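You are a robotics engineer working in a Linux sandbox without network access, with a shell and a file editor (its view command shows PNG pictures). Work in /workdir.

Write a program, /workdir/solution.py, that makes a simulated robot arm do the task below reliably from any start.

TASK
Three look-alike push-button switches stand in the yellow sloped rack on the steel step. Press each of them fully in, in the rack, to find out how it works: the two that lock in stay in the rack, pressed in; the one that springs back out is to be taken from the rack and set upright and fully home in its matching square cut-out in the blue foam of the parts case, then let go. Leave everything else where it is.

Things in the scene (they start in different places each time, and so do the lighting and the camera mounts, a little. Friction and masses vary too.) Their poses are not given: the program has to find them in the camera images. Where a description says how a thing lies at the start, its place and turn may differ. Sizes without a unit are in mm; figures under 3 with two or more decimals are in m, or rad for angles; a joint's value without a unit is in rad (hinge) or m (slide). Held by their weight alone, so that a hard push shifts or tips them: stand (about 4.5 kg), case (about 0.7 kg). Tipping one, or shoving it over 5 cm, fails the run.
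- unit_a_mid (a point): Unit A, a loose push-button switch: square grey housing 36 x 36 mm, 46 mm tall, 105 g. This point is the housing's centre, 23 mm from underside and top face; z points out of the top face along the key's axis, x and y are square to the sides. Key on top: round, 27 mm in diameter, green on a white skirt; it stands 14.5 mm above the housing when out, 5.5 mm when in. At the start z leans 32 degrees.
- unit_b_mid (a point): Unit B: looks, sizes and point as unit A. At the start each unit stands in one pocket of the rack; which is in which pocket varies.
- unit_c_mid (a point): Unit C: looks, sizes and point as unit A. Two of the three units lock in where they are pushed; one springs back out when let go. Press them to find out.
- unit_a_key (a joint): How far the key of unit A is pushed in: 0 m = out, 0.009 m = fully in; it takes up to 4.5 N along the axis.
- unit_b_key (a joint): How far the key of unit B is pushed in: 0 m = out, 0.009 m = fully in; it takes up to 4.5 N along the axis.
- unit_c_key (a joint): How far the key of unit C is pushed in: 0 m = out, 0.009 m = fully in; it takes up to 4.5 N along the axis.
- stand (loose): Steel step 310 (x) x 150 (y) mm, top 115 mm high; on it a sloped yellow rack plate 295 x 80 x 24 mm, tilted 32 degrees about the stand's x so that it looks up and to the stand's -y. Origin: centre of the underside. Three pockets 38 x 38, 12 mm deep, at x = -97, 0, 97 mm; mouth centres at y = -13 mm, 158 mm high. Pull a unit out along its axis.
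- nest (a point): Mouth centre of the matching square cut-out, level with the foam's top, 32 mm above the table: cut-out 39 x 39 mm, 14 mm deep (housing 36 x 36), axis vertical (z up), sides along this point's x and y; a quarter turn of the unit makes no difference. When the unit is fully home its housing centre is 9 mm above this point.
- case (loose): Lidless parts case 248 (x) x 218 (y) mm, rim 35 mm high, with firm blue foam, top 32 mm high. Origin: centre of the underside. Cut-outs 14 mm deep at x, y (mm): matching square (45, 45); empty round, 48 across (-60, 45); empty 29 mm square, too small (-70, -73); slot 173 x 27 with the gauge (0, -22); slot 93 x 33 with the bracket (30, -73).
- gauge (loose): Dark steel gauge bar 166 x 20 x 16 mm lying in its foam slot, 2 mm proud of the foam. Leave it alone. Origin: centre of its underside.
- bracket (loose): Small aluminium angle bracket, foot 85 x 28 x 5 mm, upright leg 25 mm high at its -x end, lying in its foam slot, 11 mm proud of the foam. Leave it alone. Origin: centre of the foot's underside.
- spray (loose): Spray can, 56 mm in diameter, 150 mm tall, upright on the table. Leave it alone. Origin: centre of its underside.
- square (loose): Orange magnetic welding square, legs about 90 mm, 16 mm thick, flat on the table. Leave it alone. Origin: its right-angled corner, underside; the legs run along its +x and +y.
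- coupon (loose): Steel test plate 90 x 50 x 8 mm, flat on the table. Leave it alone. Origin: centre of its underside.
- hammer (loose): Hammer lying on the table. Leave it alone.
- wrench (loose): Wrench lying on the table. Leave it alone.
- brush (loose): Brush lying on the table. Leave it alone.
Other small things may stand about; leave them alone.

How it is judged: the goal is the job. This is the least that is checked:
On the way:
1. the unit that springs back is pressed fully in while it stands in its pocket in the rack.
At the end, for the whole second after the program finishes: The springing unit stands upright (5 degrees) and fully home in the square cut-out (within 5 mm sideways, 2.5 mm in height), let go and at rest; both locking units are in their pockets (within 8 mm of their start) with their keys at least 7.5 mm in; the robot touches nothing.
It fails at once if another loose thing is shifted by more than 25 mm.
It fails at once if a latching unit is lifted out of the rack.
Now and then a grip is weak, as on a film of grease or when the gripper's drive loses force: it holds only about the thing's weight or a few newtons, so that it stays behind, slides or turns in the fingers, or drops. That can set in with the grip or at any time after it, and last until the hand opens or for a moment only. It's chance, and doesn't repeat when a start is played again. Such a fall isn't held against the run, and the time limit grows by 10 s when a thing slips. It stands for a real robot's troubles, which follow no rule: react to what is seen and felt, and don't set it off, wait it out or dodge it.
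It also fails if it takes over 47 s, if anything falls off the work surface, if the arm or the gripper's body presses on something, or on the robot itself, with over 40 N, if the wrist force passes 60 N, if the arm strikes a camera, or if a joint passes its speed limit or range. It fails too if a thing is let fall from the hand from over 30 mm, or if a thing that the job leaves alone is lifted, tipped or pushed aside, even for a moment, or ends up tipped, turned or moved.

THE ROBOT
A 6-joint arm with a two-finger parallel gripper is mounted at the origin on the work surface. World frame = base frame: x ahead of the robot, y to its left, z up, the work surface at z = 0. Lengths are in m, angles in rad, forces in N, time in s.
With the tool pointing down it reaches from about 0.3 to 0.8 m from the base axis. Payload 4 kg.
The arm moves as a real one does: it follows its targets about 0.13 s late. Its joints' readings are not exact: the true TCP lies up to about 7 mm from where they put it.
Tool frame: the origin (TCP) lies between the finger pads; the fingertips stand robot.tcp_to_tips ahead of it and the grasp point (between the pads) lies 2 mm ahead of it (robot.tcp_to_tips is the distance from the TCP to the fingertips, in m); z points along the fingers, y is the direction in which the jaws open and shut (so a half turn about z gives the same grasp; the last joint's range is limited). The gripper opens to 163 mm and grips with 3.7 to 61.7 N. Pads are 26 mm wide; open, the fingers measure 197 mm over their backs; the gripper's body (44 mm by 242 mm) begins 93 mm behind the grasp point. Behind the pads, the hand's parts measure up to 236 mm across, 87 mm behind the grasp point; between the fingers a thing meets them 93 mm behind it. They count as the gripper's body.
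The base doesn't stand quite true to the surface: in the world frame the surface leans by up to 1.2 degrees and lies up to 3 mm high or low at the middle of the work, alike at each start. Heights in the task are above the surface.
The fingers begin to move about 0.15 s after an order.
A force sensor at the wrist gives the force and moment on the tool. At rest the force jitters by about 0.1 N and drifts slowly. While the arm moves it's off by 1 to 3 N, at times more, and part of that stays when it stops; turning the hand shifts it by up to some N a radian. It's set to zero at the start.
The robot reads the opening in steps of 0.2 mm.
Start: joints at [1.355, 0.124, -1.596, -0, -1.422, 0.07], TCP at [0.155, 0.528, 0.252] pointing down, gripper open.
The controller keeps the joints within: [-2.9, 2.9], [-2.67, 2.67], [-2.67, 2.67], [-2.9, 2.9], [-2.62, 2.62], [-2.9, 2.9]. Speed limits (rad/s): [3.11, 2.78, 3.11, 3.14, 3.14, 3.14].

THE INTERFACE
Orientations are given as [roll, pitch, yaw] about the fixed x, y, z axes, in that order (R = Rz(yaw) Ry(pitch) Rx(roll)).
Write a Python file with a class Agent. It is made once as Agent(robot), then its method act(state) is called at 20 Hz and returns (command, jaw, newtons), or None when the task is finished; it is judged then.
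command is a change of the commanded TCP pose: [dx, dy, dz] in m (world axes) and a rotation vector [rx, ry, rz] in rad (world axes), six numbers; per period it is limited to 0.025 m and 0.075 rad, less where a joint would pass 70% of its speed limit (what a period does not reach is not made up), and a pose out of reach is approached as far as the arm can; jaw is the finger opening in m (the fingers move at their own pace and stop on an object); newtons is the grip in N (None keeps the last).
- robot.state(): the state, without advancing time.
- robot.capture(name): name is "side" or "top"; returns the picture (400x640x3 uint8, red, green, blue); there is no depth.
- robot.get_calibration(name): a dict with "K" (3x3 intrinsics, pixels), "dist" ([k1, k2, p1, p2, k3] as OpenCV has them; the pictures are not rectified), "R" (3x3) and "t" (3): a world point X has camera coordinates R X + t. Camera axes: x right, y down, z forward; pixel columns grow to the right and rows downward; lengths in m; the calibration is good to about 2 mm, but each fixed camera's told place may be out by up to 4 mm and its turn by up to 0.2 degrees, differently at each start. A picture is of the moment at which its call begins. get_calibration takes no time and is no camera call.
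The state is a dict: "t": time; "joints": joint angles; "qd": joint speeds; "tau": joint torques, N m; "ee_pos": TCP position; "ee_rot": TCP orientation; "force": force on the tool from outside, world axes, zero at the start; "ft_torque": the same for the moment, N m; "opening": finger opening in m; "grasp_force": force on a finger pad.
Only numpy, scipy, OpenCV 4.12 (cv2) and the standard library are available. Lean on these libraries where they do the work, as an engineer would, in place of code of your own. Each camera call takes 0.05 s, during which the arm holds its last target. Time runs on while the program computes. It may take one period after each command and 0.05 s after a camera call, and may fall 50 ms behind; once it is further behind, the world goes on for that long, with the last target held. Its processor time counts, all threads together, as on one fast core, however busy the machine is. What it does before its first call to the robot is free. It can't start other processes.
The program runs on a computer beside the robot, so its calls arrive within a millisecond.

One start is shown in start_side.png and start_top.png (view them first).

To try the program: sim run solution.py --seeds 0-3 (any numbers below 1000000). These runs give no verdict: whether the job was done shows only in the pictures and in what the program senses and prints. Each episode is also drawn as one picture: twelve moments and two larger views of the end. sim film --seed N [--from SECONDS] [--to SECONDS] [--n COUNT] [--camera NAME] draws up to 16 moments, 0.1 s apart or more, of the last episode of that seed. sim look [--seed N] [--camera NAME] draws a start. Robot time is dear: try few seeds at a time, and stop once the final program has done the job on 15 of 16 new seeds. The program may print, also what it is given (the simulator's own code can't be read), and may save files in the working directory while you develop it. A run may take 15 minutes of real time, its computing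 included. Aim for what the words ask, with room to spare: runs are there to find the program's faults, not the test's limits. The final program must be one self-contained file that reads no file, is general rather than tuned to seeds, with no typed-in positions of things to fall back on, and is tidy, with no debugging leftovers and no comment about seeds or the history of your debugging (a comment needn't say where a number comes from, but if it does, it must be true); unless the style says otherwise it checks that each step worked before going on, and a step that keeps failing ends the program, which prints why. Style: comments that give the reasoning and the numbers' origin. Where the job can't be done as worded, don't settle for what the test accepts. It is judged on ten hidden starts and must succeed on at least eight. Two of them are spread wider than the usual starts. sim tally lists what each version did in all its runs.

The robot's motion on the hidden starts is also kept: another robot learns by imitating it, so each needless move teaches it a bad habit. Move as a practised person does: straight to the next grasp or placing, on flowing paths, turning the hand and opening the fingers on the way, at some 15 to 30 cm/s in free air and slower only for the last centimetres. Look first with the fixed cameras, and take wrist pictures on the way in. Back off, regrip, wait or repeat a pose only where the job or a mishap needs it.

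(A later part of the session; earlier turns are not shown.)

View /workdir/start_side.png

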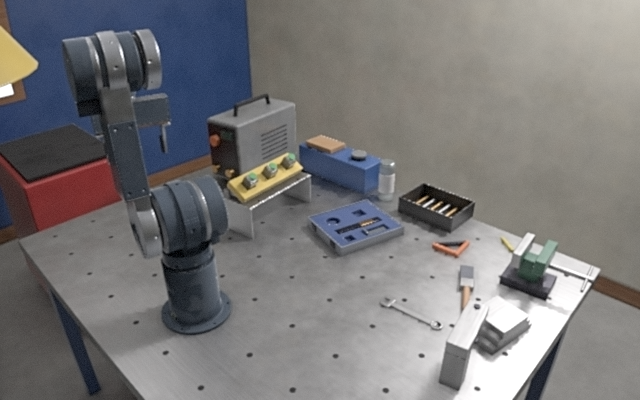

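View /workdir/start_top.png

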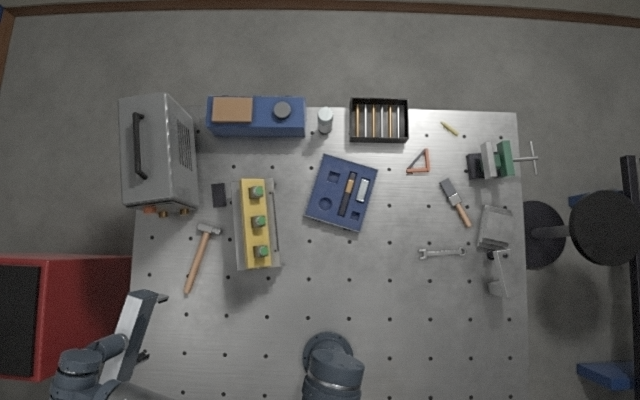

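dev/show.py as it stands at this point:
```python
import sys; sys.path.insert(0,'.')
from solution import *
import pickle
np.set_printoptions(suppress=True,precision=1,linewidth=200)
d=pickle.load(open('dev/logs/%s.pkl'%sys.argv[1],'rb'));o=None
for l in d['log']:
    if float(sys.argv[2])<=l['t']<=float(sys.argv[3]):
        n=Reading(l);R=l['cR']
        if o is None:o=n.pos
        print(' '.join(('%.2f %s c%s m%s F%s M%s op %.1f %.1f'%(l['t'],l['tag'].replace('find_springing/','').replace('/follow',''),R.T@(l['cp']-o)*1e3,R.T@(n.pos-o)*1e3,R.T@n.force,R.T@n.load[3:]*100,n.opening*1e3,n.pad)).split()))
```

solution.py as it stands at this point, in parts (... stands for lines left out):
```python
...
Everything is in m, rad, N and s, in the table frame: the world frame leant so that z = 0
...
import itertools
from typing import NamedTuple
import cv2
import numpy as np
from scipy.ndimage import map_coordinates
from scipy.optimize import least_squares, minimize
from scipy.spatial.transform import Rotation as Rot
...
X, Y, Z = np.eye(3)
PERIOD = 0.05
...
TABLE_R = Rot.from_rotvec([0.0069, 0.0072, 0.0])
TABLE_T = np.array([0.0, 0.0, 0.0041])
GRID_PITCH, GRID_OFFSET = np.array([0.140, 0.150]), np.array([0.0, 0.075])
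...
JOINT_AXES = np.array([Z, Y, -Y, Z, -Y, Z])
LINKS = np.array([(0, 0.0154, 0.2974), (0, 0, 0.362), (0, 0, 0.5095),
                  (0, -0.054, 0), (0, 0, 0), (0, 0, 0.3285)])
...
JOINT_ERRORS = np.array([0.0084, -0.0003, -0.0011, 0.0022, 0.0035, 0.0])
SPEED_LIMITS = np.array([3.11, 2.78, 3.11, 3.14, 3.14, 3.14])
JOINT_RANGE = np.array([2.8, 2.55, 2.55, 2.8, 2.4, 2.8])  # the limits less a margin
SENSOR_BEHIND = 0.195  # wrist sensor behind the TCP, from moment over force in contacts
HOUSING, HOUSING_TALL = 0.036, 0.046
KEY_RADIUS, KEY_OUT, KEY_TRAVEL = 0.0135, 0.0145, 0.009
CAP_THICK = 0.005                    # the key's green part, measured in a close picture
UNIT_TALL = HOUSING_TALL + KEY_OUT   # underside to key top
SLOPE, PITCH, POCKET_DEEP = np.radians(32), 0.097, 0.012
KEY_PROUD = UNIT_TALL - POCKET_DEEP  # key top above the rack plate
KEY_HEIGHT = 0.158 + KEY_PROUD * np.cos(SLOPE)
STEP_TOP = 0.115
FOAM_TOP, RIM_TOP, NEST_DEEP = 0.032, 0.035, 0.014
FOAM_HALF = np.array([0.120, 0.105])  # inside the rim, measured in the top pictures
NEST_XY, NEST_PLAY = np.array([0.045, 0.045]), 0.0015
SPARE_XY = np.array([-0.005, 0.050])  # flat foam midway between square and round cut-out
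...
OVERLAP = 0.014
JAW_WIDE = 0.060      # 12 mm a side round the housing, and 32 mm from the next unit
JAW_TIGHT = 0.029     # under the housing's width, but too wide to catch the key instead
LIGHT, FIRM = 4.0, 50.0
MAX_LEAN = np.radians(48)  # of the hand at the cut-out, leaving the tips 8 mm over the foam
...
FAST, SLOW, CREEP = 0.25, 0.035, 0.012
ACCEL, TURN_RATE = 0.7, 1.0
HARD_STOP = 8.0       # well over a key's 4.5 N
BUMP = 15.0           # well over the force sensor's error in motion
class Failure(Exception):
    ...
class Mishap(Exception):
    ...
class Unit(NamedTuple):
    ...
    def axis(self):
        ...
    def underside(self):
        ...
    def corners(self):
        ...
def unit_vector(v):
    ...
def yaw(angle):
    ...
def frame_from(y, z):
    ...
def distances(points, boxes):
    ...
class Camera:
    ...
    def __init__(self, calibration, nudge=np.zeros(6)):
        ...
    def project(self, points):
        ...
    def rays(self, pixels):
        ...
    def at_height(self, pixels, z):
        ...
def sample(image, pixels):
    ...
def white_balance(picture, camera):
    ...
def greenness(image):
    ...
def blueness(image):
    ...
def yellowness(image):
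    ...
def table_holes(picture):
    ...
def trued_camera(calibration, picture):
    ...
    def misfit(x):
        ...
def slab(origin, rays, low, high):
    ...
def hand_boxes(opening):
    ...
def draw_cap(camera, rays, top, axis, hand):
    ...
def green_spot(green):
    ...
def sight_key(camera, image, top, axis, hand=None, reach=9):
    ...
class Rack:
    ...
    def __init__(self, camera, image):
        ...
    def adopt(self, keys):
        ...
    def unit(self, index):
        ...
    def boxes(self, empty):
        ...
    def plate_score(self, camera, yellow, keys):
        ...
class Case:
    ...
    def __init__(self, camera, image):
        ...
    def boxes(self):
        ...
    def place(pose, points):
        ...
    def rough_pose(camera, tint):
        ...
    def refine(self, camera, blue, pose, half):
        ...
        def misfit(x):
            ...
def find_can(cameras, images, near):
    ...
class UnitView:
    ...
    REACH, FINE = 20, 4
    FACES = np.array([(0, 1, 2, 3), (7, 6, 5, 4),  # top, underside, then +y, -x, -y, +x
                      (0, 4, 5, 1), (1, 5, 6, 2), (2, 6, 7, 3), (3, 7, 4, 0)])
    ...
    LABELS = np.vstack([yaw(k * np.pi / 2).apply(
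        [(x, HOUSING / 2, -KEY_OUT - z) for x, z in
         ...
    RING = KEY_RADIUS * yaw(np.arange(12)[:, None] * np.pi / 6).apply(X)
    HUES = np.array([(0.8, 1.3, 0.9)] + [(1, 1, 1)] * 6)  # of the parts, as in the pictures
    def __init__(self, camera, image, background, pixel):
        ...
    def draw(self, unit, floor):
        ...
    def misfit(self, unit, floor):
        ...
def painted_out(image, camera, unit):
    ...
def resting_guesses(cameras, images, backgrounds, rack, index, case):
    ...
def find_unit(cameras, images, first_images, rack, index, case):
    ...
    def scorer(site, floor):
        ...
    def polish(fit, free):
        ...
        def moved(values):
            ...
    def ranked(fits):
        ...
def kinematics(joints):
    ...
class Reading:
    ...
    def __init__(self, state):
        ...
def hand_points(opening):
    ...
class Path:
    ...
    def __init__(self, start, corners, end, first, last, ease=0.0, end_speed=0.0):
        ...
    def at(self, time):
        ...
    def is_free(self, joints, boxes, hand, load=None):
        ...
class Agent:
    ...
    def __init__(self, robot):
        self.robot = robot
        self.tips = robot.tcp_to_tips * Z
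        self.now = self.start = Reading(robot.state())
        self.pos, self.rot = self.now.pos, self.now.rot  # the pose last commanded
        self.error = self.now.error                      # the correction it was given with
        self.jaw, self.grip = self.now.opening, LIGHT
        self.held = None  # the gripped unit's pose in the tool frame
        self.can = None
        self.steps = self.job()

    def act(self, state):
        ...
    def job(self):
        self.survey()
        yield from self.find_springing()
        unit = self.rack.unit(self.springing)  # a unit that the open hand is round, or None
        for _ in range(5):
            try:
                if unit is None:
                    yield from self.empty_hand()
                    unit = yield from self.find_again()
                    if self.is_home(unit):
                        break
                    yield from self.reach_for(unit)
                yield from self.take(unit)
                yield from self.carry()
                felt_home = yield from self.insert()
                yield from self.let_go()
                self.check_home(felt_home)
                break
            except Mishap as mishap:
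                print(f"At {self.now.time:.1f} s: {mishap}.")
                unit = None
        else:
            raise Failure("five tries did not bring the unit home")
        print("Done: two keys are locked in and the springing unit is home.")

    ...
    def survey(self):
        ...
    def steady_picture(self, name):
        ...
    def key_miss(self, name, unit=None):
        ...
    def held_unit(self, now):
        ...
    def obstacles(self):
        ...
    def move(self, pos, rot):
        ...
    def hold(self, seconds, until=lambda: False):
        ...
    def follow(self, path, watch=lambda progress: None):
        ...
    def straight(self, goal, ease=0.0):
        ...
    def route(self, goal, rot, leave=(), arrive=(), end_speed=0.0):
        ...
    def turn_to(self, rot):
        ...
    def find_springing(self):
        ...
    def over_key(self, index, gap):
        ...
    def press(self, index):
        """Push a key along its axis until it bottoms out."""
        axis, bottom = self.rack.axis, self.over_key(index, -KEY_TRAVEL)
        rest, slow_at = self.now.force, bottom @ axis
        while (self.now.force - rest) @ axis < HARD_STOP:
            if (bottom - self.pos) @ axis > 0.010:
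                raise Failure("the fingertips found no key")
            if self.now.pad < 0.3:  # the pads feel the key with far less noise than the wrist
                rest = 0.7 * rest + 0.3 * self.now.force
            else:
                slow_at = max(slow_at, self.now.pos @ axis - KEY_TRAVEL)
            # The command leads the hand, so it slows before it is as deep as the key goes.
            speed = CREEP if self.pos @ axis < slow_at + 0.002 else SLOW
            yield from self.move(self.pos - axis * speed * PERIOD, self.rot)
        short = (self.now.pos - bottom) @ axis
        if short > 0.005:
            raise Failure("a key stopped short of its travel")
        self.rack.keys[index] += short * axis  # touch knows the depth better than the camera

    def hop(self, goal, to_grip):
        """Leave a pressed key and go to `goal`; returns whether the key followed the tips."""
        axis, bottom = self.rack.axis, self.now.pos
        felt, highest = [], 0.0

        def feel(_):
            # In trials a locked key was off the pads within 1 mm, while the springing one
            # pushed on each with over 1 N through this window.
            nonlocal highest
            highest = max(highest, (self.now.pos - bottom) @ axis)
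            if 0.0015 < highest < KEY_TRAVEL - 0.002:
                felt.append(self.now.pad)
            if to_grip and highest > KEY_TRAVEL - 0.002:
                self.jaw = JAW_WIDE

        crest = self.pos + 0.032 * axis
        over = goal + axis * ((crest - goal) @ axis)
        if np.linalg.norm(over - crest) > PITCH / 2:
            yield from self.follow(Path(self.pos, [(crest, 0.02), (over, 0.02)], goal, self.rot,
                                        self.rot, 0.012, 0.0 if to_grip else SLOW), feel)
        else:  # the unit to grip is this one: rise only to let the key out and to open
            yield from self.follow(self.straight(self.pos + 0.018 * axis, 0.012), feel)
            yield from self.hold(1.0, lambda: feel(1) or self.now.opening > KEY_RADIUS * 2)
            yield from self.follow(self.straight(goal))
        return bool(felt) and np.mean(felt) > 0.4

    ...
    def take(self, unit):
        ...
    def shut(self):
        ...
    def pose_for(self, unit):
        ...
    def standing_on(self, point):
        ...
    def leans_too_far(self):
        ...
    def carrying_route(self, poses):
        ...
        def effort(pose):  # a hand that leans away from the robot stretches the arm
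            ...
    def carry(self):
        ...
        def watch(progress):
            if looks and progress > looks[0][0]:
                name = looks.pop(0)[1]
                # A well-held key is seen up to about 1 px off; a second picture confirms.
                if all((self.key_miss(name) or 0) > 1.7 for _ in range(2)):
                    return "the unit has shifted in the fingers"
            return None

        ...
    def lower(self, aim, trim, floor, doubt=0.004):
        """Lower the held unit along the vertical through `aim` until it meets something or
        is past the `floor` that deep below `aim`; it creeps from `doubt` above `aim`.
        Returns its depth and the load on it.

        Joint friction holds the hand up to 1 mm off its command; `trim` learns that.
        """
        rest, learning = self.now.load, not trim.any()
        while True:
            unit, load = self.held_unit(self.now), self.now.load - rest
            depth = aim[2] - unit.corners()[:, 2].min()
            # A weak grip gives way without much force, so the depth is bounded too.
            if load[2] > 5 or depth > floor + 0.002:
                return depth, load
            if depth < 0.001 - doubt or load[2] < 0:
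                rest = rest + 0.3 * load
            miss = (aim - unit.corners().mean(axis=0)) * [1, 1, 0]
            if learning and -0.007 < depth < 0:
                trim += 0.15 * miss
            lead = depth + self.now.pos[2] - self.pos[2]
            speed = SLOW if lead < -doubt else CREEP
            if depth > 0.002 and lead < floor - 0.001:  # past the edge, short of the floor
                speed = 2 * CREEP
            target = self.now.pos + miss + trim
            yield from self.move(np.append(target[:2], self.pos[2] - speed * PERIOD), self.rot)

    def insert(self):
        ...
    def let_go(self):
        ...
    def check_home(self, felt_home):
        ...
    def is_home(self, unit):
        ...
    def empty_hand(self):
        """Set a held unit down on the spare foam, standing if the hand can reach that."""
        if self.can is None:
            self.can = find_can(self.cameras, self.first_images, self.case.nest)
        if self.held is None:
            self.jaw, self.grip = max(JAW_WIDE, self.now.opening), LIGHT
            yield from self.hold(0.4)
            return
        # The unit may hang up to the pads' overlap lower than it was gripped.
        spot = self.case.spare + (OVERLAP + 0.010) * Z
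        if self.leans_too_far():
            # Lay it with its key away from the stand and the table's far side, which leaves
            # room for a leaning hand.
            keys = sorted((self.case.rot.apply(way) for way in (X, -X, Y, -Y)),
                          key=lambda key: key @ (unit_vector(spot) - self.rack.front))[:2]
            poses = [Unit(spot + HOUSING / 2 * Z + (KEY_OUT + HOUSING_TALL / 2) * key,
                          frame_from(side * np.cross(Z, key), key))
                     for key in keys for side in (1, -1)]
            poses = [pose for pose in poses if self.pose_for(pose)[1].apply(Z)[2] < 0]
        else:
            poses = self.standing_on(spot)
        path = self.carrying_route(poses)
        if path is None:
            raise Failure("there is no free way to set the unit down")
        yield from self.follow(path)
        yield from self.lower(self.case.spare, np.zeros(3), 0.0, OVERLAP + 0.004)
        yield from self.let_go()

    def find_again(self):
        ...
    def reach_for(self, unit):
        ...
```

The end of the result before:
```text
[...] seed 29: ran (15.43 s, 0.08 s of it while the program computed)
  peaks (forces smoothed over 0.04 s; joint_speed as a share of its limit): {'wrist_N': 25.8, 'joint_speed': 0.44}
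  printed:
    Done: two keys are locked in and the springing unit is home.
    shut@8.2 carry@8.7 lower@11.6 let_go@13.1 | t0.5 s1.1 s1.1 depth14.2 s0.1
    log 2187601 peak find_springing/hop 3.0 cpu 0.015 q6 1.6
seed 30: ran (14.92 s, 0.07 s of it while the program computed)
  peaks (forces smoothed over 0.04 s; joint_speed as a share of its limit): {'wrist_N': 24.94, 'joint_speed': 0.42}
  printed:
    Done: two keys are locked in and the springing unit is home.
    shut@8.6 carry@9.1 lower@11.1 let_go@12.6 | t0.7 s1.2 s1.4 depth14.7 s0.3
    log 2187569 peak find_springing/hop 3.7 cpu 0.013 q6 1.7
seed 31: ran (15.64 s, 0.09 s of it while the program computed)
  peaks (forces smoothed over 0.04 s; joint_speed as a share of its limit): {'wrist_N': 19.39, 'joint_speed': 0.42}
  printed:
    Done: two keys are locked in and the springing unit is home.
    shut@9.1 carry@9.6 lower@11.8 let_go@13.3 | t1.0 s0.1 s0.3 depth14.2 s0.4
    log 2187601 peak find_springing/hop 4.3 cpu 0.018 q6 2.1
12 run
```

```bash
cd /workdir; python3 dev/show.py 2183913 12.3 12.8; python3 dev/show.py 2183913 8.9 12.4 | awk '{printf "%s ",$NF}'; echo; cat > dev/chk.py <<'E'
import sys; sys.path.insert(0,'.')
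from solution import *
import pickle
np.set_printoptions(suppress=True,precision=1,linewidth=220)
for k in sys.argv[1:]:
    d=pickle.load(open('dev/logs/%s.pkl'%k,'rb'));mean=lambda P,n:np.mean([p[3] for p in P if p[1]==n],0,dtype=np.float32)
    F={n:mean(d['pics'][:4],n) for n in('top','side')};C={n:trued_camera(d['cal'][n],F[n]) for n in F};F={n:F[n]*d['gains'][n] for n in F}
    r=Rack(C['top'],F['top']);c=C['side'];E=d['pics'][-1][3]*d['gains']['side'];o=[]
    for i,key in enumerate(r.keys):
        if i==d['springing']: continue
        m=sight_key(c,E,key,r.axis,reach=7)[0]-sight_key(c,F['side'],key,r.axis,reach=7)[0];u=(c.project(key-.001*r.axis)-c.project(key))[0];o.append(m@u/(u@u))
    case=Case(C['top'],F['top']);p=np.array([*case.centre[:2],case.rot.as_rotvec()[2]]);a=case.refine(c,blueness(F['side']),p,FOAM_HALF)[0];b=case.refine(c,blueness(E),p,FOAM_HALF)[0]
    L=d['log'];fl=max(np.linalg.norm((Reading(l).force)[:2]) for l in L if 'lower' in l['tag'] or 'let_go' in l['tag'])
    print(k,d['springing'],'keys in',np.array(o),'case moved',(b-a)[:2]*1e3,'lat F %.1f'%fl)
T=np.array([l['t'] for l in L]);P=np.array([l['ee_pos'] for l in L]);print((np.linalg.norm(np.diff(P,axis=0),axis=1)/np.diff(T)*100).round().astype(int))
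E
python3 dev/chk.py 2183856 2183843 2183913 2183735 2185415 2185607 2185855 2185642 2187215 2187569 2187601; sim tally | tail -4
```

```text
12.34 insert/lower/lower c[-0.6 0.1 4.1] m[0. 0. 0.] F[-0.4 -0.5 1.2] M[ 0.3 -1.1 -2. ] op 35.8 31.7
12.39 insert/lower/lower c[-0.6 0.1 4.7] m[-0. -0. 1.2] F[-0.3 -0. 1.1] M[ 0.6 -1.5 -1.1] op 35.8 31.7
12.44 insert/lower/lower c[-0.6 0.1 5.3] m[-0. -0. 2.3] F[-0.2 -0.3 0.6] M[-0.2 -0.2 -1.3] op 35.8 31.7
12.49 insert/lower/lower c[-0.6 0.1 5.9] m[-0.1 -0.1 3.2] F[-0.5 -0.7 0.5] M[-0.3 -0.9 -2. ] op 35.8 31.7
12.54 insert/lower/lower c[-0.6 0.1 6.5] m[-0. -0. 3.8] F[-0.2 -2. -3.4] M[27.2 -2.5 0.5] op 35.8 31.7
12.59 insert/lower/lower c[-0.6 0.1 7.1] m[-0. 0. 4.2] F[-0.2 -1.2 -3.5] M[24.5 -1.9 -0.7] op 35.8 31.7
12.64 insert/lower/lower c[-0.6 0.1 7.7] m[-0. 0.2 4.6] F[-0.2 -1.2 -3.4] M[26.1 -1.9 -0.5] op 35.8 31.7
12.69 insert/lower/lower c[-0.6 0.1 8.3] m[0. 0.4 5. ] F[-0.1 -1.6 -3.2] M[25.5 -0.8 -1.3] op 35.8 31.7
12.74 let_go c[-0.6 0.1 8.3] m[-0. 0.4 5.6] F[-0.4 -1.1 -3.7] M[21.9 0.7 -0.6] op 35.8 31.7
12.79 let_go c[-0.6 0.1 8.3] m[-0. 0.4 6.1] F[-0.2 -0.9 -8.7] M[16.9 3.4 -0.9] op 36.0 4.0
4.0 50.0 50.0 50.0 35.4 32.1 31.8 31.7 31.7 31.7 31.7 31.7 31.7 31.7 31.7 31.7 31.7 31.7 31.7 31.7 31.7 31.7 31.7 31.7 31.7 31.7 31.7 31.7 31.7 31.7 31.7 31.7 31.7 31.7 31.7 31.7 31.7 31.7 31.7 31.7 31.7 31.7 31.7 31.7 31.7 31.7 31.7 31.7 31.7 31.7 31.7 31.7 31.7 31.7 31.7 31.7 31.7 31.7 31.7 31.7 31.7 31.7 31.7 31.7 31.7 31.7 31.7 
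2183856 2 keys in [9.6 9.3] case moved [-0.  -0.1] lat F 3.1
2183843 0 keys in [8.8 8.8] case moved [-0.1 -0.1] lat F 2.8
2183913 1 keys in [9.2 5.3] case moved [-0.1 -0.3] lat F 2.4
2183735 2 keys in [10.   9.6] case moved [0.1 0.1] lat F 2.2
2185415 1 keys in [8.9 9. ] case moved [ 0.1 -0. ] lat F 2.9
2185607 1 keys in [9.2 7.4] case moved [0.2 0. ] lat F 2.6
2185855 0 keys in [10.1  8.4] case moved [ 0.  -0.3] lat F 3.0
2185642 1 keys in [9.3 9.6] case moved [ 0.1 -0. ] lat F 1.8
2187215 0 keys in [9.9 9.1] case moved [0. 0.] lat F 2.6
2187569 1 keys in [9.2 9.5] case moved [0.1 0.1] lat F 2.8
2187601 1 keys in [ 9.4 10. ] case moved [0.1 0. ] lat F 2.8
[ 0  0  1  3  7 11 15 19 22 24 25 25 25 25 25 25 25 25 25 25 25 25 25 25 25 25 25 25 25 25 25 25 25 25 25 25 25 25 25 25 25 25 25 25 25 25 25 25 25 25 25 25 23 21 18 14 10 10  9  9 11 12 10  6  3  3  3  3  4  4  4  3  3
  2  1  1  1  0  0  0  0  0  2  5  8 11 13 13 12 13 14 17 21 23 22 20 17 13  9  8  6  6  5  4  4  3  3  3  3  2  2  1  1  0  0  0  0  3  5  9 12 13 13 12 12 14 18 21 23 23 20 17 13 10  8  6  6  5  4  3  3  3  3  3  3  2
  1  0  0  0  0  0  3  6  9 11  9  9 10 13 16 19 22 23 22 19 14 11  9 10 12 14 16 14 12  8  4  2  1  1  0  0  0  0  0  0  0  0  0  1  3  6  8  9 10 12 14 16 17 18 20 22 22 21 28 28 27 26 25 25 25 25 25 25 24 23 23 22 20
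 18 22 25 27 26 23 17 10  8  5  4  3  3  4  4  3  2  2  1  1  1  1  1  1  1  1  1  1  2  2  2  3  3  3  2  2  1  1  1  0  0  0  1  1  1  0  2  5  9 15 20 22 20 16 11  5  1  1]
version 14, dev/logged.py: 1 runs, on seeds 15; peak wrist force 31 N, highest fall 88 mm, largest shift of a thing to be left alone 256 mm
version 15, dev/logged.py: 1 runs, on seeds 13; peak wrist force 22 N, highest fall 143 mm, largest shift of a thing to be left alone 1 mm
version 16, dev/logged.py: 12 runs, on seeds 20-31; peak wrist force 26 N, highest fall 0 mm, largest shift of a thing to be left alone 1 mm
The program as it stands hasn't run.
```

```bash
cd /workdir; cat > dev/pr.py <<'E'
import sys; sys.path.insert(0,'.')
from solution import *
import pickle
np.set_printoptions(suppress=True,precision=1,linewidth=220);ims=[]
for k in sys.argv[1:]:
    d=pickle.load(open('dev/logs/%s.pkl'%k,'rb'));L=d['log'];o=[]
    F=np.mean([p[3] for p in d['pics'][:2]],0,dtype=np.float32);c=trued_camera(d['cal']['top'],F);r=Rack(c,F*d['gains']['top'])
    for j,i in enumerate([i for i in range(1,len(L)) if L[i-1]['tag'].endswith('press') and not L[i]['tag'].endswith('press')]):
        S=[Reading(l) for l in L[i-14:i+10]];h=np.array([(n.pos-r.keys[j])@r.axis-.014 for n in S])*1e3;pad=np.array([n.pad for n in S]);m=h.argmin()
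        last=max(q for q in range(len(S)) if pad[q]>.2)
        o.append('[min %.1f pad %.0f lastcontact +%.1f next +%.1f]'%(h.min(),pad.max(),h[last]-h.min(),h[min(last+1,23)]-h.min()))
    print(k,d['springing'],*o)
    if k in('2183913','2185607'):
        s=trued_camera(d['cal']['side'],d['pics'][2][3].astype(np.float32));u,v=s.project(r.keys[1])[0].astype(int)
        ims.append(np.hstack([cv2.resize(p[3][v-25:v+25,u-40:u+40,::-1],None,fx=9,fy=9,interpolation=cv2.INTER_CUBIC) for p in(d['pics'][2],d['pics'][-1])]))
cv2.imwrite('dev/a.png',np.vstack(ims))
E
python3 dev/pr.py 2183856 2183843 2183913 2183735 2185415 2185607 2185855 2185642 2187215 2187569 2187601
```

View /workdir/dev/a.png

```text
2183856 2 [min -9.1 pad 11 lastcontact +0.1 next +0.8] [min -9.0 pad 9 lastcontact +0.1 next +0.6] [min -9.3 pad 8 lastcontact +7.8 next +10.6]
2183843 0 [min -8.9 pad 10 lastcontact +5.9 next +10.7] [min -8.8 pad 9 lastcontact +0.1 next +0.4] [min -8.7 pad 7 lastcontact +0.4 next +1.5]
2183913 1 [min -9.0 pad 12 lastcontact +0.1 next +0.9] [min -9.3 pad 9 lastcontact +10.5 next +16.2] [min -9.3 pad 9 lastcontact +0.4 next +1.6]
2183735 2 [min -8.9 pad 12 lastcontact +0.2 next +1.1] [min -8.9 pad 13 lastcontact +0.2 next +1.0] [min -9.0 pad 8 lastcontact +8.7 next +11.6]
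2185415 1 [min -9.0 pad 12 lastcontact +0.1 next +0.9] [min -9.3 pad 10 lastcontact +5.8 next +10.7] [min -9.0 pad 9 lastcontact +0.4 next +1.6]
2185607 1 [min -9.1 pad 12 lastcontact +0.2 next +0.9] [min -9.3 pad 9 lastcontact +10.1 next +15.8] [min -9.3 pad 8 lastcontact +0.4 next +1.6]
2185855 0 [min -9.3 pad 10 lastcontact +6.6 next +11.8] [min -9.3 pad 11 lastcontact +0.1 next +0.8] [min -9.4 pad 10 lastcontact +0.1 next +0.6]
2185642 1 [min -8.7 pad 11 lastcontact +0.1 next +0.6] [min -8.7 pad 9 lastcontact +10.1 next +15.8] [min -8.7 pad 7 lastcontact +0.3 next +1.5]
2187215 0 [min -9.0 pad 10 lastcontact +6.4 next +11.4] [min -9.1 pad 9 lastcontact +0.1 next +0.6] [min -9.1 pad 9 lastcontact +0.0 next +0.4]
2187569 1 [min -9.5 pad 13 lastcontact +0.1 next +0.8] [min -9.8 pad 10 lastcontact +10.3 next +16.0] [min -9.7 pad 9 lastcontact +0.3 next +1.5]
2187601 1 [min -9.1 pad 10 lastcontact +0.1 next +0.8] [min -9.2 pad 8 lastcontact +8.1 next +13.8] [min -9.0 pad 7 lastcontact +0.2 next +1.5]
```

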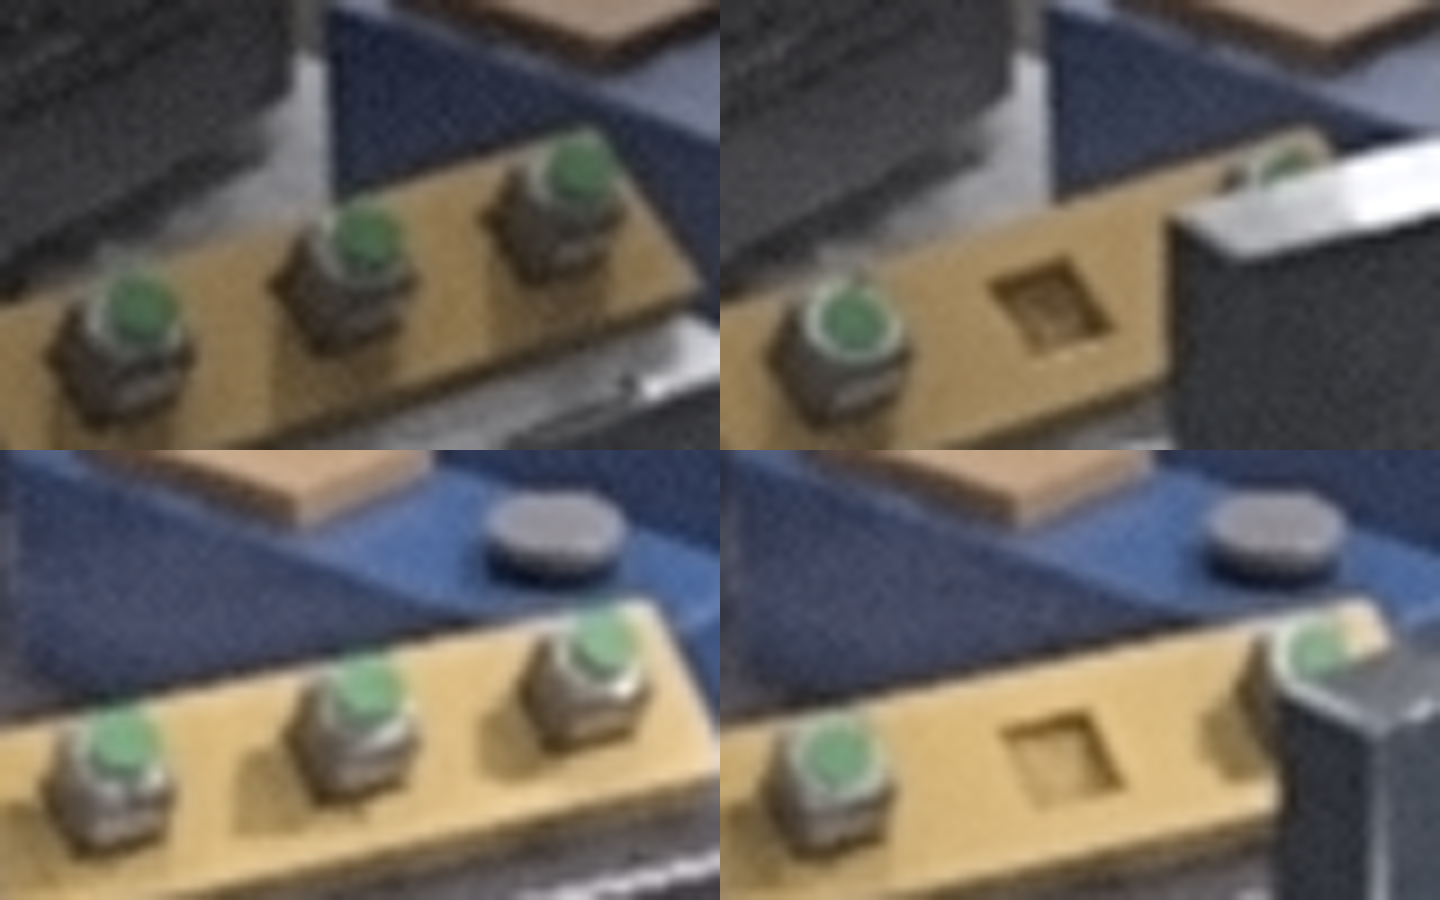

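```bash
cd /workdir; python3 - <<'E'
s=open('solution.py').read()
def rep(a,b):
    global s
    assert s.count(a)==1,a
    s=s.replace(a,b)
a=s.index("        rest, slow_at =");b=s.index("            # The command leads the hand")
s=s[:a]+'''        slow_at = bottom @ axis
        # The two pads share the push, and feel it with far less noise than the wrist.
        while 2 * self.now.pad < HARD_STOP and self.now.force @ axis < BUMP:
            if (bottom - self.pos) @ axis > 0.010:
                raise Failure("the fingertips found no key")
            if self.now.pad > 0.3:
                slow_at = max(slow_at, self.now.pos @ axis - KEY_TRAVEL)
'''+s[b:]
rep('''            # In trials a locked key was off the pads within 1 mm, while the springing one
            # pushed on each with over 1 N through this window.
''','''            # A locked key is off the pads within about 0.5 mm; the springing one goes on
            # pushing each with 1 to 2 N (both as measured).
''')
rep("if 0.0015 < highest < KEY_TRAVEL - 0.002:","if 0.0015 < highest < KEY_TRAVEL:")
rep("return bool(felt) and np.mean(felt) > 0.4","return max(felt, default=0.0) > 0.5")
rep("# A well-held key is seen up to about 1 px off; a second picture confirms.","# A well-held key is seen up to 1.4 px off; a second picture confirms.")
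rep("> 1.7 for _","> 2.1 for _")
rep("depth > floor + 0.002:","depth > floor + 0.003:")
rep("        self.can = None\n","        self.springing = None  # its pocket's index\n        self.can = None   # the spray can, looked for only when the hand must go low\n")
rep("        if self.can is None:\n            self.can = find_can(self.cameras, self.first_images, self.case.nest)\n","")
rep('''                if unit is None:
                    yield from self.empty_hand()''','''                if unit is None:
                    self.can = self.can or find_can(self.cameras, self.first_images, self.case.nest)
                    yield from self.empty_hand()''')
open('solution.py','w').write(s)
E
awk 'length>100' solution.py; wc -l solution.py; sed -n '/^class Agent/,$p' solution.py
```

```text
    change = {name: cv2.GaussianBlur(np.minimum(np.abs(images[name] - backgrounds[name]).max(axis=2),
            return Unit(centre + 0.003 * change[:3] + turn.apply(unit.top - centre), turn * unit.rot)
            belief *= (edges > 0) * np.exp(-0.5 * (short / 0.007) ** 2) / np.maximum(edges, 1) + 0.01
1199 solution.py
class Agent:
    """The job is written as generators that yield one true TCP pose a period."""

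    def __init__(self, robot):
        self.robot = robot
        self.tips = robot.tcp_to_tips * Z
        self.now = self.start = Reading(robot.state())
        self.pos, self.rot = self.now.pos, self.now.rot  # the pose last commanded
        self.error = self.now.error                      # the correction it was given with
        self.jaw, self.grip = self.now.opening, LIGHT
        self.held = None  # the gripped unit's pose in the tool frame
        self.springing = None  # its pocket's index
        self.can = None   # the spray can, looked for only when the hand must go low
        self.steps = self.job()

    def act(self, state):
        self.now = Reading(state)
        try:
            pos, rot = next(self.steps)
        except StopIteration:
            return None
        except Failure as failure:
            print("Stopped:", failure)
            return None
        step = np.append(pos - self.pos, (rot * self.rot.inv()).as_rotvec())
        # Stay inside the controller's limits, so that the commanded pose remains known.
        joint_step = np.linalg.lstsq(self.now.jacobian, step, rcond=None)[0]
        step /= max(1, np.linalg.norm(step[:3]) / 0.024, np.linalg.norm(step[3:]) / 0.072,
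                    np.abs(joint_step / (0.58 * SPEED_LIMITS * PERIOD)).max())
        self.pos, self.rot = self.pos + step[:3], Rot.from_rotvec(step[3:]) * self.rot
        # The controller goes by the readings, so their error is taken off again.
        step -= self.now.error - self.error
        self.error = self.now.error
        return TABLE_R.apply(step.reshape(2, 3)).ravel(), self.jaw, self.grip

    def job(self):
        self.survey()
        yield from self.find_springing()
        unit = self.rack.unit(self.springing)  # a unit that the open hand is round, or None
        for _ in range(5):
            try:
                if unit is None:
                    self.can = self.can or find_can(self.cameras, self.first_images, self.case.nest)
                    yield from self.empty_hand()
                    unit = yield from self.find_again()
                    if self.is_home(unit):
                        break
                    yield from self.reach_for(unit)
                yield from self.take(unit)
                yield from self.carry()
                felt_home = yield from self.insert()
                yield from self.let_go()
                self.check_home(felt_home)
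                break
            except Mishap as mishap:
                print(f"At {self.now.time:.1f} s: {mishap}.")
                unit = None
        else:
            raise Failure("five tries did not bring the unit home")
        print("Done: two keys are locked in and the springing unit is home.")

    # ---- looking

    def survey(self):
        pictures = {name: self.steady_picture(name) for name in ("top", "side")}
        self.cameras = {name: trued_camera(self.robot.get_calibration(name), pictures[name])
                        for name in pictures}
        self.gains = {name: white_balance(pictures[name], self.cameras[name]) for name in pictures}
        self.first_images = {name: pictures[name] * self.gains[name] for name in pictures}
        self.rack = Rack(self.cameras["top"], self.first_images["top"])
        self.case = Case(self.cameras["top"], self.first_images["top"])

    def steady_picture(self, name):
        """The mean of two pictures, for less noise."""
        return np.mean([self.robot.capture(name) for _ in range(2)], axis=0, dtype=np.float32)

    def key_miss(self, name, unit=None):
        """Pixels between where the key of `unit` (or of the held one) should be and where it
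        is seen; None if too little of it shows to tell."""
        now = Reading(self.robot.state())
        image = self.robot.capture(name) * self.gains[name]
        unit = unit or self.held_unit(now)
        miss, expected, seen = sight_key(self.cameras[name], image, unit.top, unit.axis,
                                         (now.pos, now.rot.as_matrix(), now.opening))
        return np.linalg.norm(miss) if seen > max(0.75 * expected, 12) else None

    def held_unit(self, now):
        return Unit(now.pos + now.rot.apply(self.held.top), now.rot * self.held.rot)

    def obstacles(self):
        return self.rack.boxes(self.springing) + self.case.boxes() + [self.can] * bool(self.can)

    # ---- moving

    def move(self, pos, rot):
        """One period; whatever the hand is doing, a unit gone from it is noticed."""
        yield pos, rot
        if self.held is not None and self.now.opening < HOUSING - 0.003:
            self.held = None
            raise Mishap("the unit has left the fingers")

    def hold(self, seconds, until=lambda: False):
        for _ in range(round(seconds / PERIOD)):
            if until():
                return
            yield from self.move(self.pos, self.rot)

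    def follow(self, path, watch=lambda progress: None):
        """Run along a path. `watch` is called each period; if it names a trouble, the hand
        brakes and that is raised."""
        clock, pace, last, trouble, in_air = 0.0, 1.0, None, None, False
        while clock < path.duration and pace > 0.1:
            force = np.linalg.norm(self.now.force)
            if in_air and force > BUMP:
                raise Mishap("the hand ran into something")
            in_air = in_air or force < BUMP / 3
            trouble = trouble or watch(clock / path.duration)
            pace -= 0.2 * bool(trouble)
            # The time a picture took is made up in the next step, to keep the pace even.
            time = self.robot.state()["t"]
            clock += pace * (PERIOD if last is None else np.clip(time - last, PERIOD, 2 * PERIOD))
            last = time
            pos, rot = path.at(clock)
            yield from self.move(pos, rot)
            while np.linalg.norm(pos - self.pos) > 0.005:  # held back by a joint's speed limit
                yield from self.move(pos, rot)
                last = None
        if trouble:
            raise Mishap(trouble)

    def straight(self, goal, ease=0.0):
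        return Path(self.pos, [], goal, self.rot, self.rot, ease)

    def route(self, goal, rot, leave=(), arrive=(), end_speed=0.0):
        """The lowest free path by the corners `leave`, across, and by `arrive`; or None."""
        origin = leave[-1][0] if leave else self.pos
        target = arrive[0][0] if arrive else goal + 0.03 * Z
        hand = hand_points(HOUSING if self.held else JAW_WIDE)
        load = self.held.corners() if self.held else None
        # At 0.28 m a held unit passes 30 mm over the rack's keys.
        for height in sorted({max(origin[2], target[2], h) for h in (0, 0.17, 0.28)}):
            across = [(np.append(origin[:2], height), 0.06), (np.append(target[:2], height), 0.11)]
            path = Path(self.pos, [*leave, *across, *arrive], goal, self.rot, rot,
                        0.02 * bool(leave), end_speed)
            if path.is_free(self.now.joints, self.obstacles(), hand, load):
                return path
        return None

    def turn_to(self, rot):
        return (rot * self.rot.inv()).magnitude()

    # ---- pressing

    def find_springing(self):
        """Press all keys, and end with the open hand round the springing unit."""
        rack = self.rack
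        rot = min((frame_from(side * rack.row, -rack.axis) for side in (1, -1)), key=self.turn_to)
        self.jaw = 0.0
        try:
            for _ in range(2):
                order = min([0, 1, 2], [2, 1, 0],
                            key=lambda row: np.linalg.norm(rack.keys[row[0]] - self.pos))
                above = self.over_key(order[0], 0.007)
                yield from self.follow(Path(self.pos, [(above + 0.06 * rack.axis, 0.12)], above,
                                            self.rot, rot, end_speed=SLOW))
                sprang = []
                for index, following in zip(order, order[1:] + [None]):
                    yield from self.press(index)
                    if following is None:  # it is the last one, unless another sprang
                        self.springing = (sprang + [index])[0]
                        goal = self.over_key(self.springing, -KEY_OUT - OVERLAP)
                    else:
                        goal = self.over_key(following, 0.004)
                    if (yield from self.hop(goal, to_grip=following is None)):
                        sprang.append(index)
                if sprang == [self.springing]:
                    return
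                print(f"{len(sprang)} keys seemed to spring back.")
                yield from self.follow(self.straight(self.over_key(self.springing, 0.03)))
                self.jaw = 0.0
                yield from self.hold(0.6, lambda: self.now.opening < 0.005)
        except Mishap as mishap:
            raise Failure(f"{mishap} at the rack") from mishap
        raise Failure("twice it was not exactly one key that sprang back")

    def over_key(self, index, gap):
        """The TCP position that has the fingertips `gap` above a key that is out."""
        return self.rack.keys[index] + (gap + self.tips[2]) * self.rack.axis

    def press(self, index):
        """Push a key along its axis until it bottoms out."""
        axis, bottom = self.rack.axis, self.over_key(index, -KEY_TRAVEL)
        slow_at = bottom @ axis
        # The two pads share the push, and feel it with far less noise than the wrist.
        while 2 * self.now.pad < HARD_STOP and self.now.force @ axis < BUMP:
            if (bottom - self.pos) @ axis > 0.010:
                raise Failure("the fingertips found no key")
            if self.now.pad > 0.3:
                slow_at = max(slow_at, self.now.pos @ axis - KEY_TRAVEL)
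            # The command leads the hand, so it slows before it is as deep as the key goes.
            speed = CREEP if self.pos @ axis < slow_at + 0.002 else SLOW
            yield from self.move(self.pos - axis * speed * PERIOD, self.rot)
        short = (self.now.pos - bottom) @ axis
        if short > 0.005:
            raise Failure("a key stopped short of its travel")
        self.rack.keys[index] += short * axis  # touch knows the depth better than the camera

    def hop(self, goal, to_grip):
        """Leave a pressed key and go to `goal`; returns whether the key followed the tips."""
        axis, bottom = self.rack.axis, self.now.pos
        felt, highest = [], 0.0

        def feel(_):
            # A locked key is off the pads within about 0.5 mm; the springing one goes on
            # pushing each with 1 to 2 N (both as measured).
            nonlocal highest
            highest = max(highest, (self.now.pos - bottom) @ axis)
            if 0.0015 < highest < KEY_TRAVEL:
                felt.append(self.now.pad)
            if to_grip and highest > KEY_TRAVEL - 0.002:
                self.jaw = JAW_WIDE

        crest = self.pos + 0.032 * axis
        over = goal + axis * ((crest - goal) @ axis)
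        if np.linalg.norm(over - crest) > PITCH / 2:
            yield from self.follow(Path(self.pos, [(crest, 0.02), (over, 0.02)], goal, self.rot,
                                        self.rot, 0.012, 0.0 if to_grip else SLOW), feel)
        else:  # the unit to grip is this one: rise only to let the key out and to open
            yield from self.follow(self.straight(self.pos + 0.018 * axis, 0.012), feel)
            yield from self.hold(1.0, lambda: feel(1) or self.now.opening > KEY_RADIUS * 2)
            yield from self.follow(self.straight(goal))
        return max(felt, default=0.0) > 0.5

    # ---- taking and carrying the unit

    def take(self, unit):
        """Grip the unit that the open hand is round, again if the grip does not come."""
        for _ in range(3):
            yield from self.shut()
            if abs(self.now.opening - HOUSING) > 0.002:
                raise Mishap("the fingers did not shut on the housing")
            if self.now.pad > FIRM / 2:
                break
            print(f"At {self.now.time:.1f} s: the grip is weak; gripping again.")
            self.jaw = JAW_WIDE
            yield from self.hold(1.0, lambda: self.now.opening > JAW_WIDE - 0.005)
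        else:
            raise Failure("the gripper gives no force")
        # The pads centre and square the unit sideways; otherwise it stays as it stood.
        inverse = self.now.rot.inv()
        grasp = inverse.apply(unit.top - (KEY_OUT + OVERLAP) * unit.axis - self.now.pos) * [1, 0, 1]
        axis = unit_vector(inverse.apply(unit.axis) * [1, 0, 1])
        self.held = Unit(grasp + (KEY_OUT + OVERLAP) * axis, frame_from(Y, axis))

    def shut(self):
        """Shut lightly, giving way to a finger that touches first, then grip firmly."""
        self.jaw, self.grip = JAW_TIGHT, LIGHT
        across, rest, openings = self.rot.apply(Y), self.now.force, []
        for _ in range(30):
            openings.append(self.now.opening)
            # A unit that stands askew stalls the light grip; the firm one squares it up.
            stalled = len(openings) > 8 and openings[-4] - openings[-1] < 0.0003
            if stalled or self.now.opening < HOUSING + 0.0006:
                break
            push, give = (self.now.force - rest) @ across, 0.0
            if abs(push) > LIGHT and self.now.pad > 1:
                give = ((self.now.pos - self.pos) @ across
                        + np.sign(push) * (self.now.opening - HOUSING) / 2)
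            yield from self.move(self.pos + across * np.clip(give, -0.002, 0.002), self.rot)
        self.grip = FIRM
        yield from self.hold(0.15)

    def pose_for(self, unit):
        """The TCP pose at which the held unit has the pose `unit`."""
        rot = unit.rot * self.held.rot.inv()
        return unit.top - rot.apply(self.held.top), rot

    def standing_on(self, point):
        """The four poses of a unit standing on `point`, square to the case."""
        return [Unit(point + UNIT_TALL * Z, yaw(k * np.pi / 2) * self.case.rot) for k in range(4)]

    def leans_too_far(self):
        return -self.held.axis[2] < np.cos(MAX_LEAN)

    def carrying_route(self, poses):
        """A path that takes the held unit to one of `poses`, turning as little as will do."""
        unit, rack = self.held_unit(self.now), self.rack
        if np.linalg.norm(unit.top - rack.keys[self.springing]) < 0.03:
            # Out of the pocket, then forward, clear of the neighbours.
            out = self.pos + 0.045 * rack.axis
            leave = [(out, 0.022), (out + 0.05 * rack.front, 0.05)]
        elif unit.corners()[:, 2].min() < STEP_TOP + 0.02:
            leave = [(self.pos + 0.04 * Z, 0.02)]
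        else:
            leave = []

        def effort(pose):  # a hand that leans away from the robot stretches the arm
            goal, rot = pose
            return self.turn_to(rot) - 1.5 * rot.apply(Z) @ unit_vector(goal * [1, 1, 0])

        for goal, rot in sorted(map(self.pose_for, poses), key=effort):
            # The path stays at the height at which it leaves until it is near its goal. From
            # the rack that is above the spray can.
            path = self.route(goal, rot, leave, end_speed=SLOW)
            if path:
                return path
        return None

    def carry(self):
        """Take the unit to just above the cut-out, seeing on the way that it has not shifted."""
        if self.leans_too_far():
            raise Mishap("the unit is held too far aslant to be stood up")
        path = self.carrying_route(self.standing_on(self.case.nest + 0.012 * Z))
        if path is None:
            raise Failure("there is no free way to the cut-out")
        # The top camera sees the key past the hand while that leans; then the side one does.
        looks = [(0.35, "top"), (0.75, "side"), (0.93, "side")]

        def watch(progress):
            if looks and progress > looks[0][0]:
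                name = looks.pop(0)[1]
                # A well-held key is seen up to 1.4 px off; a second picture confirms.
                if all((self.key_miss(name) or 0) > 2.1 for _ in range(2)):
                    return "the unit has shifted in the fingers"
            return None

        yield from self.follow(path, watch)

    # ---- setting it in

    def lower(self, aim, trim, floor, doubt=0.004):
        """Lower the held unit along the vertical through `aim` until it meets something or
        is past the `floor` that deep below `aim`; it creeps from `doubt` above `aim`.
        Returns its depth and the load on it.

        Joint friction holds the hand up to 1 mm off its command; `trim` learns that.
        """
        rest, learning = self.now.load, not trim.any()
        while True:
            unit, load = self.held_unit(self.now), self.now.load - rest
            depth = aim[2] - unit.corners()[:, 2].min()
            # A weak grip gives way without much force, so the depth is bounded too.
            if load[2] > 5 or depth > floor + 0.003:
                return depth, load
            if depth < 0.001 - doubt or load[2] < 0:
                rest = rest + 0.3 * load
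            miss = (aim - unit.corners().mean(axis=0)) * [1, 1, 0]
            if learning and -0.007 < depth < 0:
                trim += 0.15 * miss
            lead = depth + self.now.pos[2] - self.pos[2]
            speed = SLOW if lead < -doubt else CREEP
            if depth > 0.002 and lead < floor - 0.001:  # past the edge, short of the floor
                speed = 2 * CREEP
            target = self.now.pos + miss + trim
            yield from self.move(np.append(target[:2], self.pos[2] - speed * PERIOD), self.rot)

    def insert(self):
        """Set the unit into the cut-out; returns whether it was felt to stop on the floor.

        If it lands on the edge, the wrist's moment tells where it is borne, and the next try
        goes where the cut-out then most likely is.
        """
        case, flat = self.case, self.case.rot.as_matrix()[:, :2]
        steps = np.linspace(-0.008, 0.008, 65)
        errors = np.stack(np.meshgrid(steps, steps, indexing="ij"), axis=-1)
        belief = np.exp(-np.linalg.norm(errors, axis=-1) / 0.0015)
        shift, trim = np.zeros(2), np.zeros(3)
        for _ in range(4):
            depth, load = yield from self.lower(case.nest + flat @ shift, trim, NEST_DEEP)
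            if depth > NEST_DEEP - 0.0025:
                return load[2] > 5
            before = self.now.load
            yield from self.hold(0.1)
            load = load + self.now.load - before
            if load[2] < 3:
                continue  # it only grazed the edge
            if depth > 0.005:
                return False  # in, but stopped early: let it settle, then look
            underside = self.held_unit(self.now).underside
            lever = underside - self.now.pos + self.now.rot.apply(SENSOR_BEHIND * Z)
            contact = np.cross(Z, load[3:] - np.cross(lever, load[:3])) @ flat / load[2]
            offset = errors + (underside - case.nest) @ flat
            borne = np.sign(offset) * (np.abs(offset) > NEST_PLAY - 0.0003)
            edges = np.abs(borne).sum(axis=-1)
            # One edge bears the unit on that edge; two, anywhere on their side of the diagonal.
            short = np.maximum(np.where(edges == 1, HOUSING / 2, 0) - borne @ contact, 0)
            belief *= (edges > 0) * np.exp(-0.5 * (short / 0.007) ** 2) / np.maximum(edges, 1) + 0.01
            chance = cv2.GaussianBlur(cv2.blur(belief, (9, 9)), (0, 0), 1.5)
            shift = -errors.reshape(-1, 2)[chance.argmax()]
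            print(f"At {self.now.time:.1f} s: on the cut-out's edge; moving over.")
            if depth < -0.005:
                break
            yield from self.follow(self.straight(self.pos + 0.009 * Z, 0.01))
            yield from self.hold(0.3, lambda: self.now.force[2] < before[2] - 3)
        raise Mishap("the unit does not go into the cut-out")

    def let_go(self):
        """Open and rise; straight up is free however the hand leans."""
        self.held, self.jaw, self.grip = None, JAW_WIDE - 0.004, LIGHT
        yield from self.hold(1.0, lambda: self.now.opening > HOUSING + 0.004)
        if self.now.opening < HOUSING + 0.004:
            raise Failure("the fingers do not open")
        yield from self.follow(self.straight(self.pos + 0.06 * Z))
        yield from self.hold(0.15)

    def check_home(self, felt_home):
        """A firm stop at the floor's depth is proof unless the side camera says otherwise;
        without it the picture has to be clear. On the edge the key would be 3.5 px high."""
        miss = self.key_miss("side", self.standing_on(self.case.nest - NEST_DEEP * Z)[0])
        if not (felt_home if miss is None else miss < (2.0 if felt_home else 1.0)):
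            raise Mishap("it is not certain that the unit is home")

    def is_home(self, unit):
        # The unit cannot stand upright this near the cut-out's floor unless it is inside.
        off = unit.underside - (self.case.nest - NEST_DEEP * Z)
        return np.linalg.norm(off) < 0.006 and unit.axis[2] > np.cos(np.radians(7))

    # ---- after a mishap

    def empty_hand(self):
        """Set a held unit down on the spare foam, standing if the hand can reach that."""
        if self.held is None:
            self.jaw, self.grip = max(JAW_WIDE, self.now.opening), LIGHT
            yield from self.hold(0.4)
            return
        # The unit may hang up to the pads' overlap lower than it was gripped.
        spot = self.case.spare + (OVERLAP + 0.010) * Z
        if self.leans_too_far():
            # Lay it with its key away from the stand and the table's far side, which leaves
            # room for a leaning hand.
            keys = sorted((self.case.rot.apply(way) for way in (X, -X, Y, -Y)),
                          key=lambda key: key @ (unit_vector(spot) - self.rack.front))[:2]
            poses = [Unit(spot + HOUSING / 2 * Z + (KEY_OUT + HOUSING_TALL / 2) * key,
                          frame_from(side * np.cross(Z, key), key))
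                     for key in keys for side in (1, -1)]
            poses = [pose for pose in poses if self.pose_for(pose)[1].apply(Z)[2] < 0]
        else:
            poses = self.standing_on(spot)
        path = self.carrying_route(poses)
        if path is None:
            raise Failure("there is no free way to set the unit down")
        yield from self.follow(path)
        yield from self.lower(self.case.spare, np.zeros(3), 0.0, OVERLAP + 0.004)
        yield from self.let_go()

    def find_again(self):
        """The unit's pose. Unless it is seen in its pocket, the arm returns to where it
        started, so that the pictures differ from the first by little but the unit."""
        seated = self.rack.unit(self.springing)
        if np.linalg.norm(self.pos - seated.top) < 0.06:
            clear = self.over_key(self.springing, 0.012)
            if (clear - self.pos) @ self.rack.axis > 0:
                yield from self.follow(self.straight(clear))
                yield from self.hold(0.15)
            miss = self.key_miss("top", seated)
            if miss is not None and miss < 1.2:
                return seated
        path = self.route(self.start.pos, self.start.rot, [(self.pos + 0.04 * Z, 0.02)])
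        if path is None:
            raise Failure("there is no free way out of the cameras' view")
        yield from self.follow(path)
        yield from self.hold(0.2)
        images = {}
        for name, first in self.first_images.items():
            image = self.steady_picture(name) * self.gains[name]
            images[name] = image * np.median(first[::4, ::4] / (image[::4, ::4] + 1e-3))
        return find_unit(self.cameras, images, self.first_images, self.rack, self.springing,
                         self.case)

    def reach_for(self, unit):
        """Bring the open hand round the unit, across two sides that stand about upright.

        For a lying unit the hand leans towards the key, which shares the quarter turn between
        picking and placing. If there is no room for that, a steeper grip serves to move it.
        """
        grips = []
        for k, lean in itertools.product(range(4), np.radians(range(-135, 136, 15))):
            rot = unit.rot * yaw(k * np.pi / 2) * Rot.from_rotvec(lean * Y) * frame_from(Y, -Z)
            tilt = np.arccos(np.clip(-rot.apply(Z)[2], -1, 1))
            if tilt < np.radians(55) and abs(rot.apply(Y)[2]) < 0.5:
                grips.append((10 * (abs(lean) > MAX_LEAN) + 2 * abs(lean) + tilt
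                              + 0.2 * self.turn_to(rot), rot))
        self.jaw = JAW_WIDE
        for _, rot in sorted(grips, key=lambda grip: grip[0]):
            goal = unit.top - (KEY_OUT + OVERLAP) * unit.axis - rot.apply(self.tips)
            before = goal - rot.apply(0.07 * Z)
            if self.turn_to(rot) < 0.01 and np.linalg.norm(self.pos - before) < 0.05:
                path = self.straight(goal)  # it stayed behind, and the hand is still over it
            else:
                path = self.route(goal, rot, arrive=[(before, 0.03)])
            if path:
                yield from self.follow(path)
                return
        raise Failure("the unit lies where the hand cannot get at it")
```

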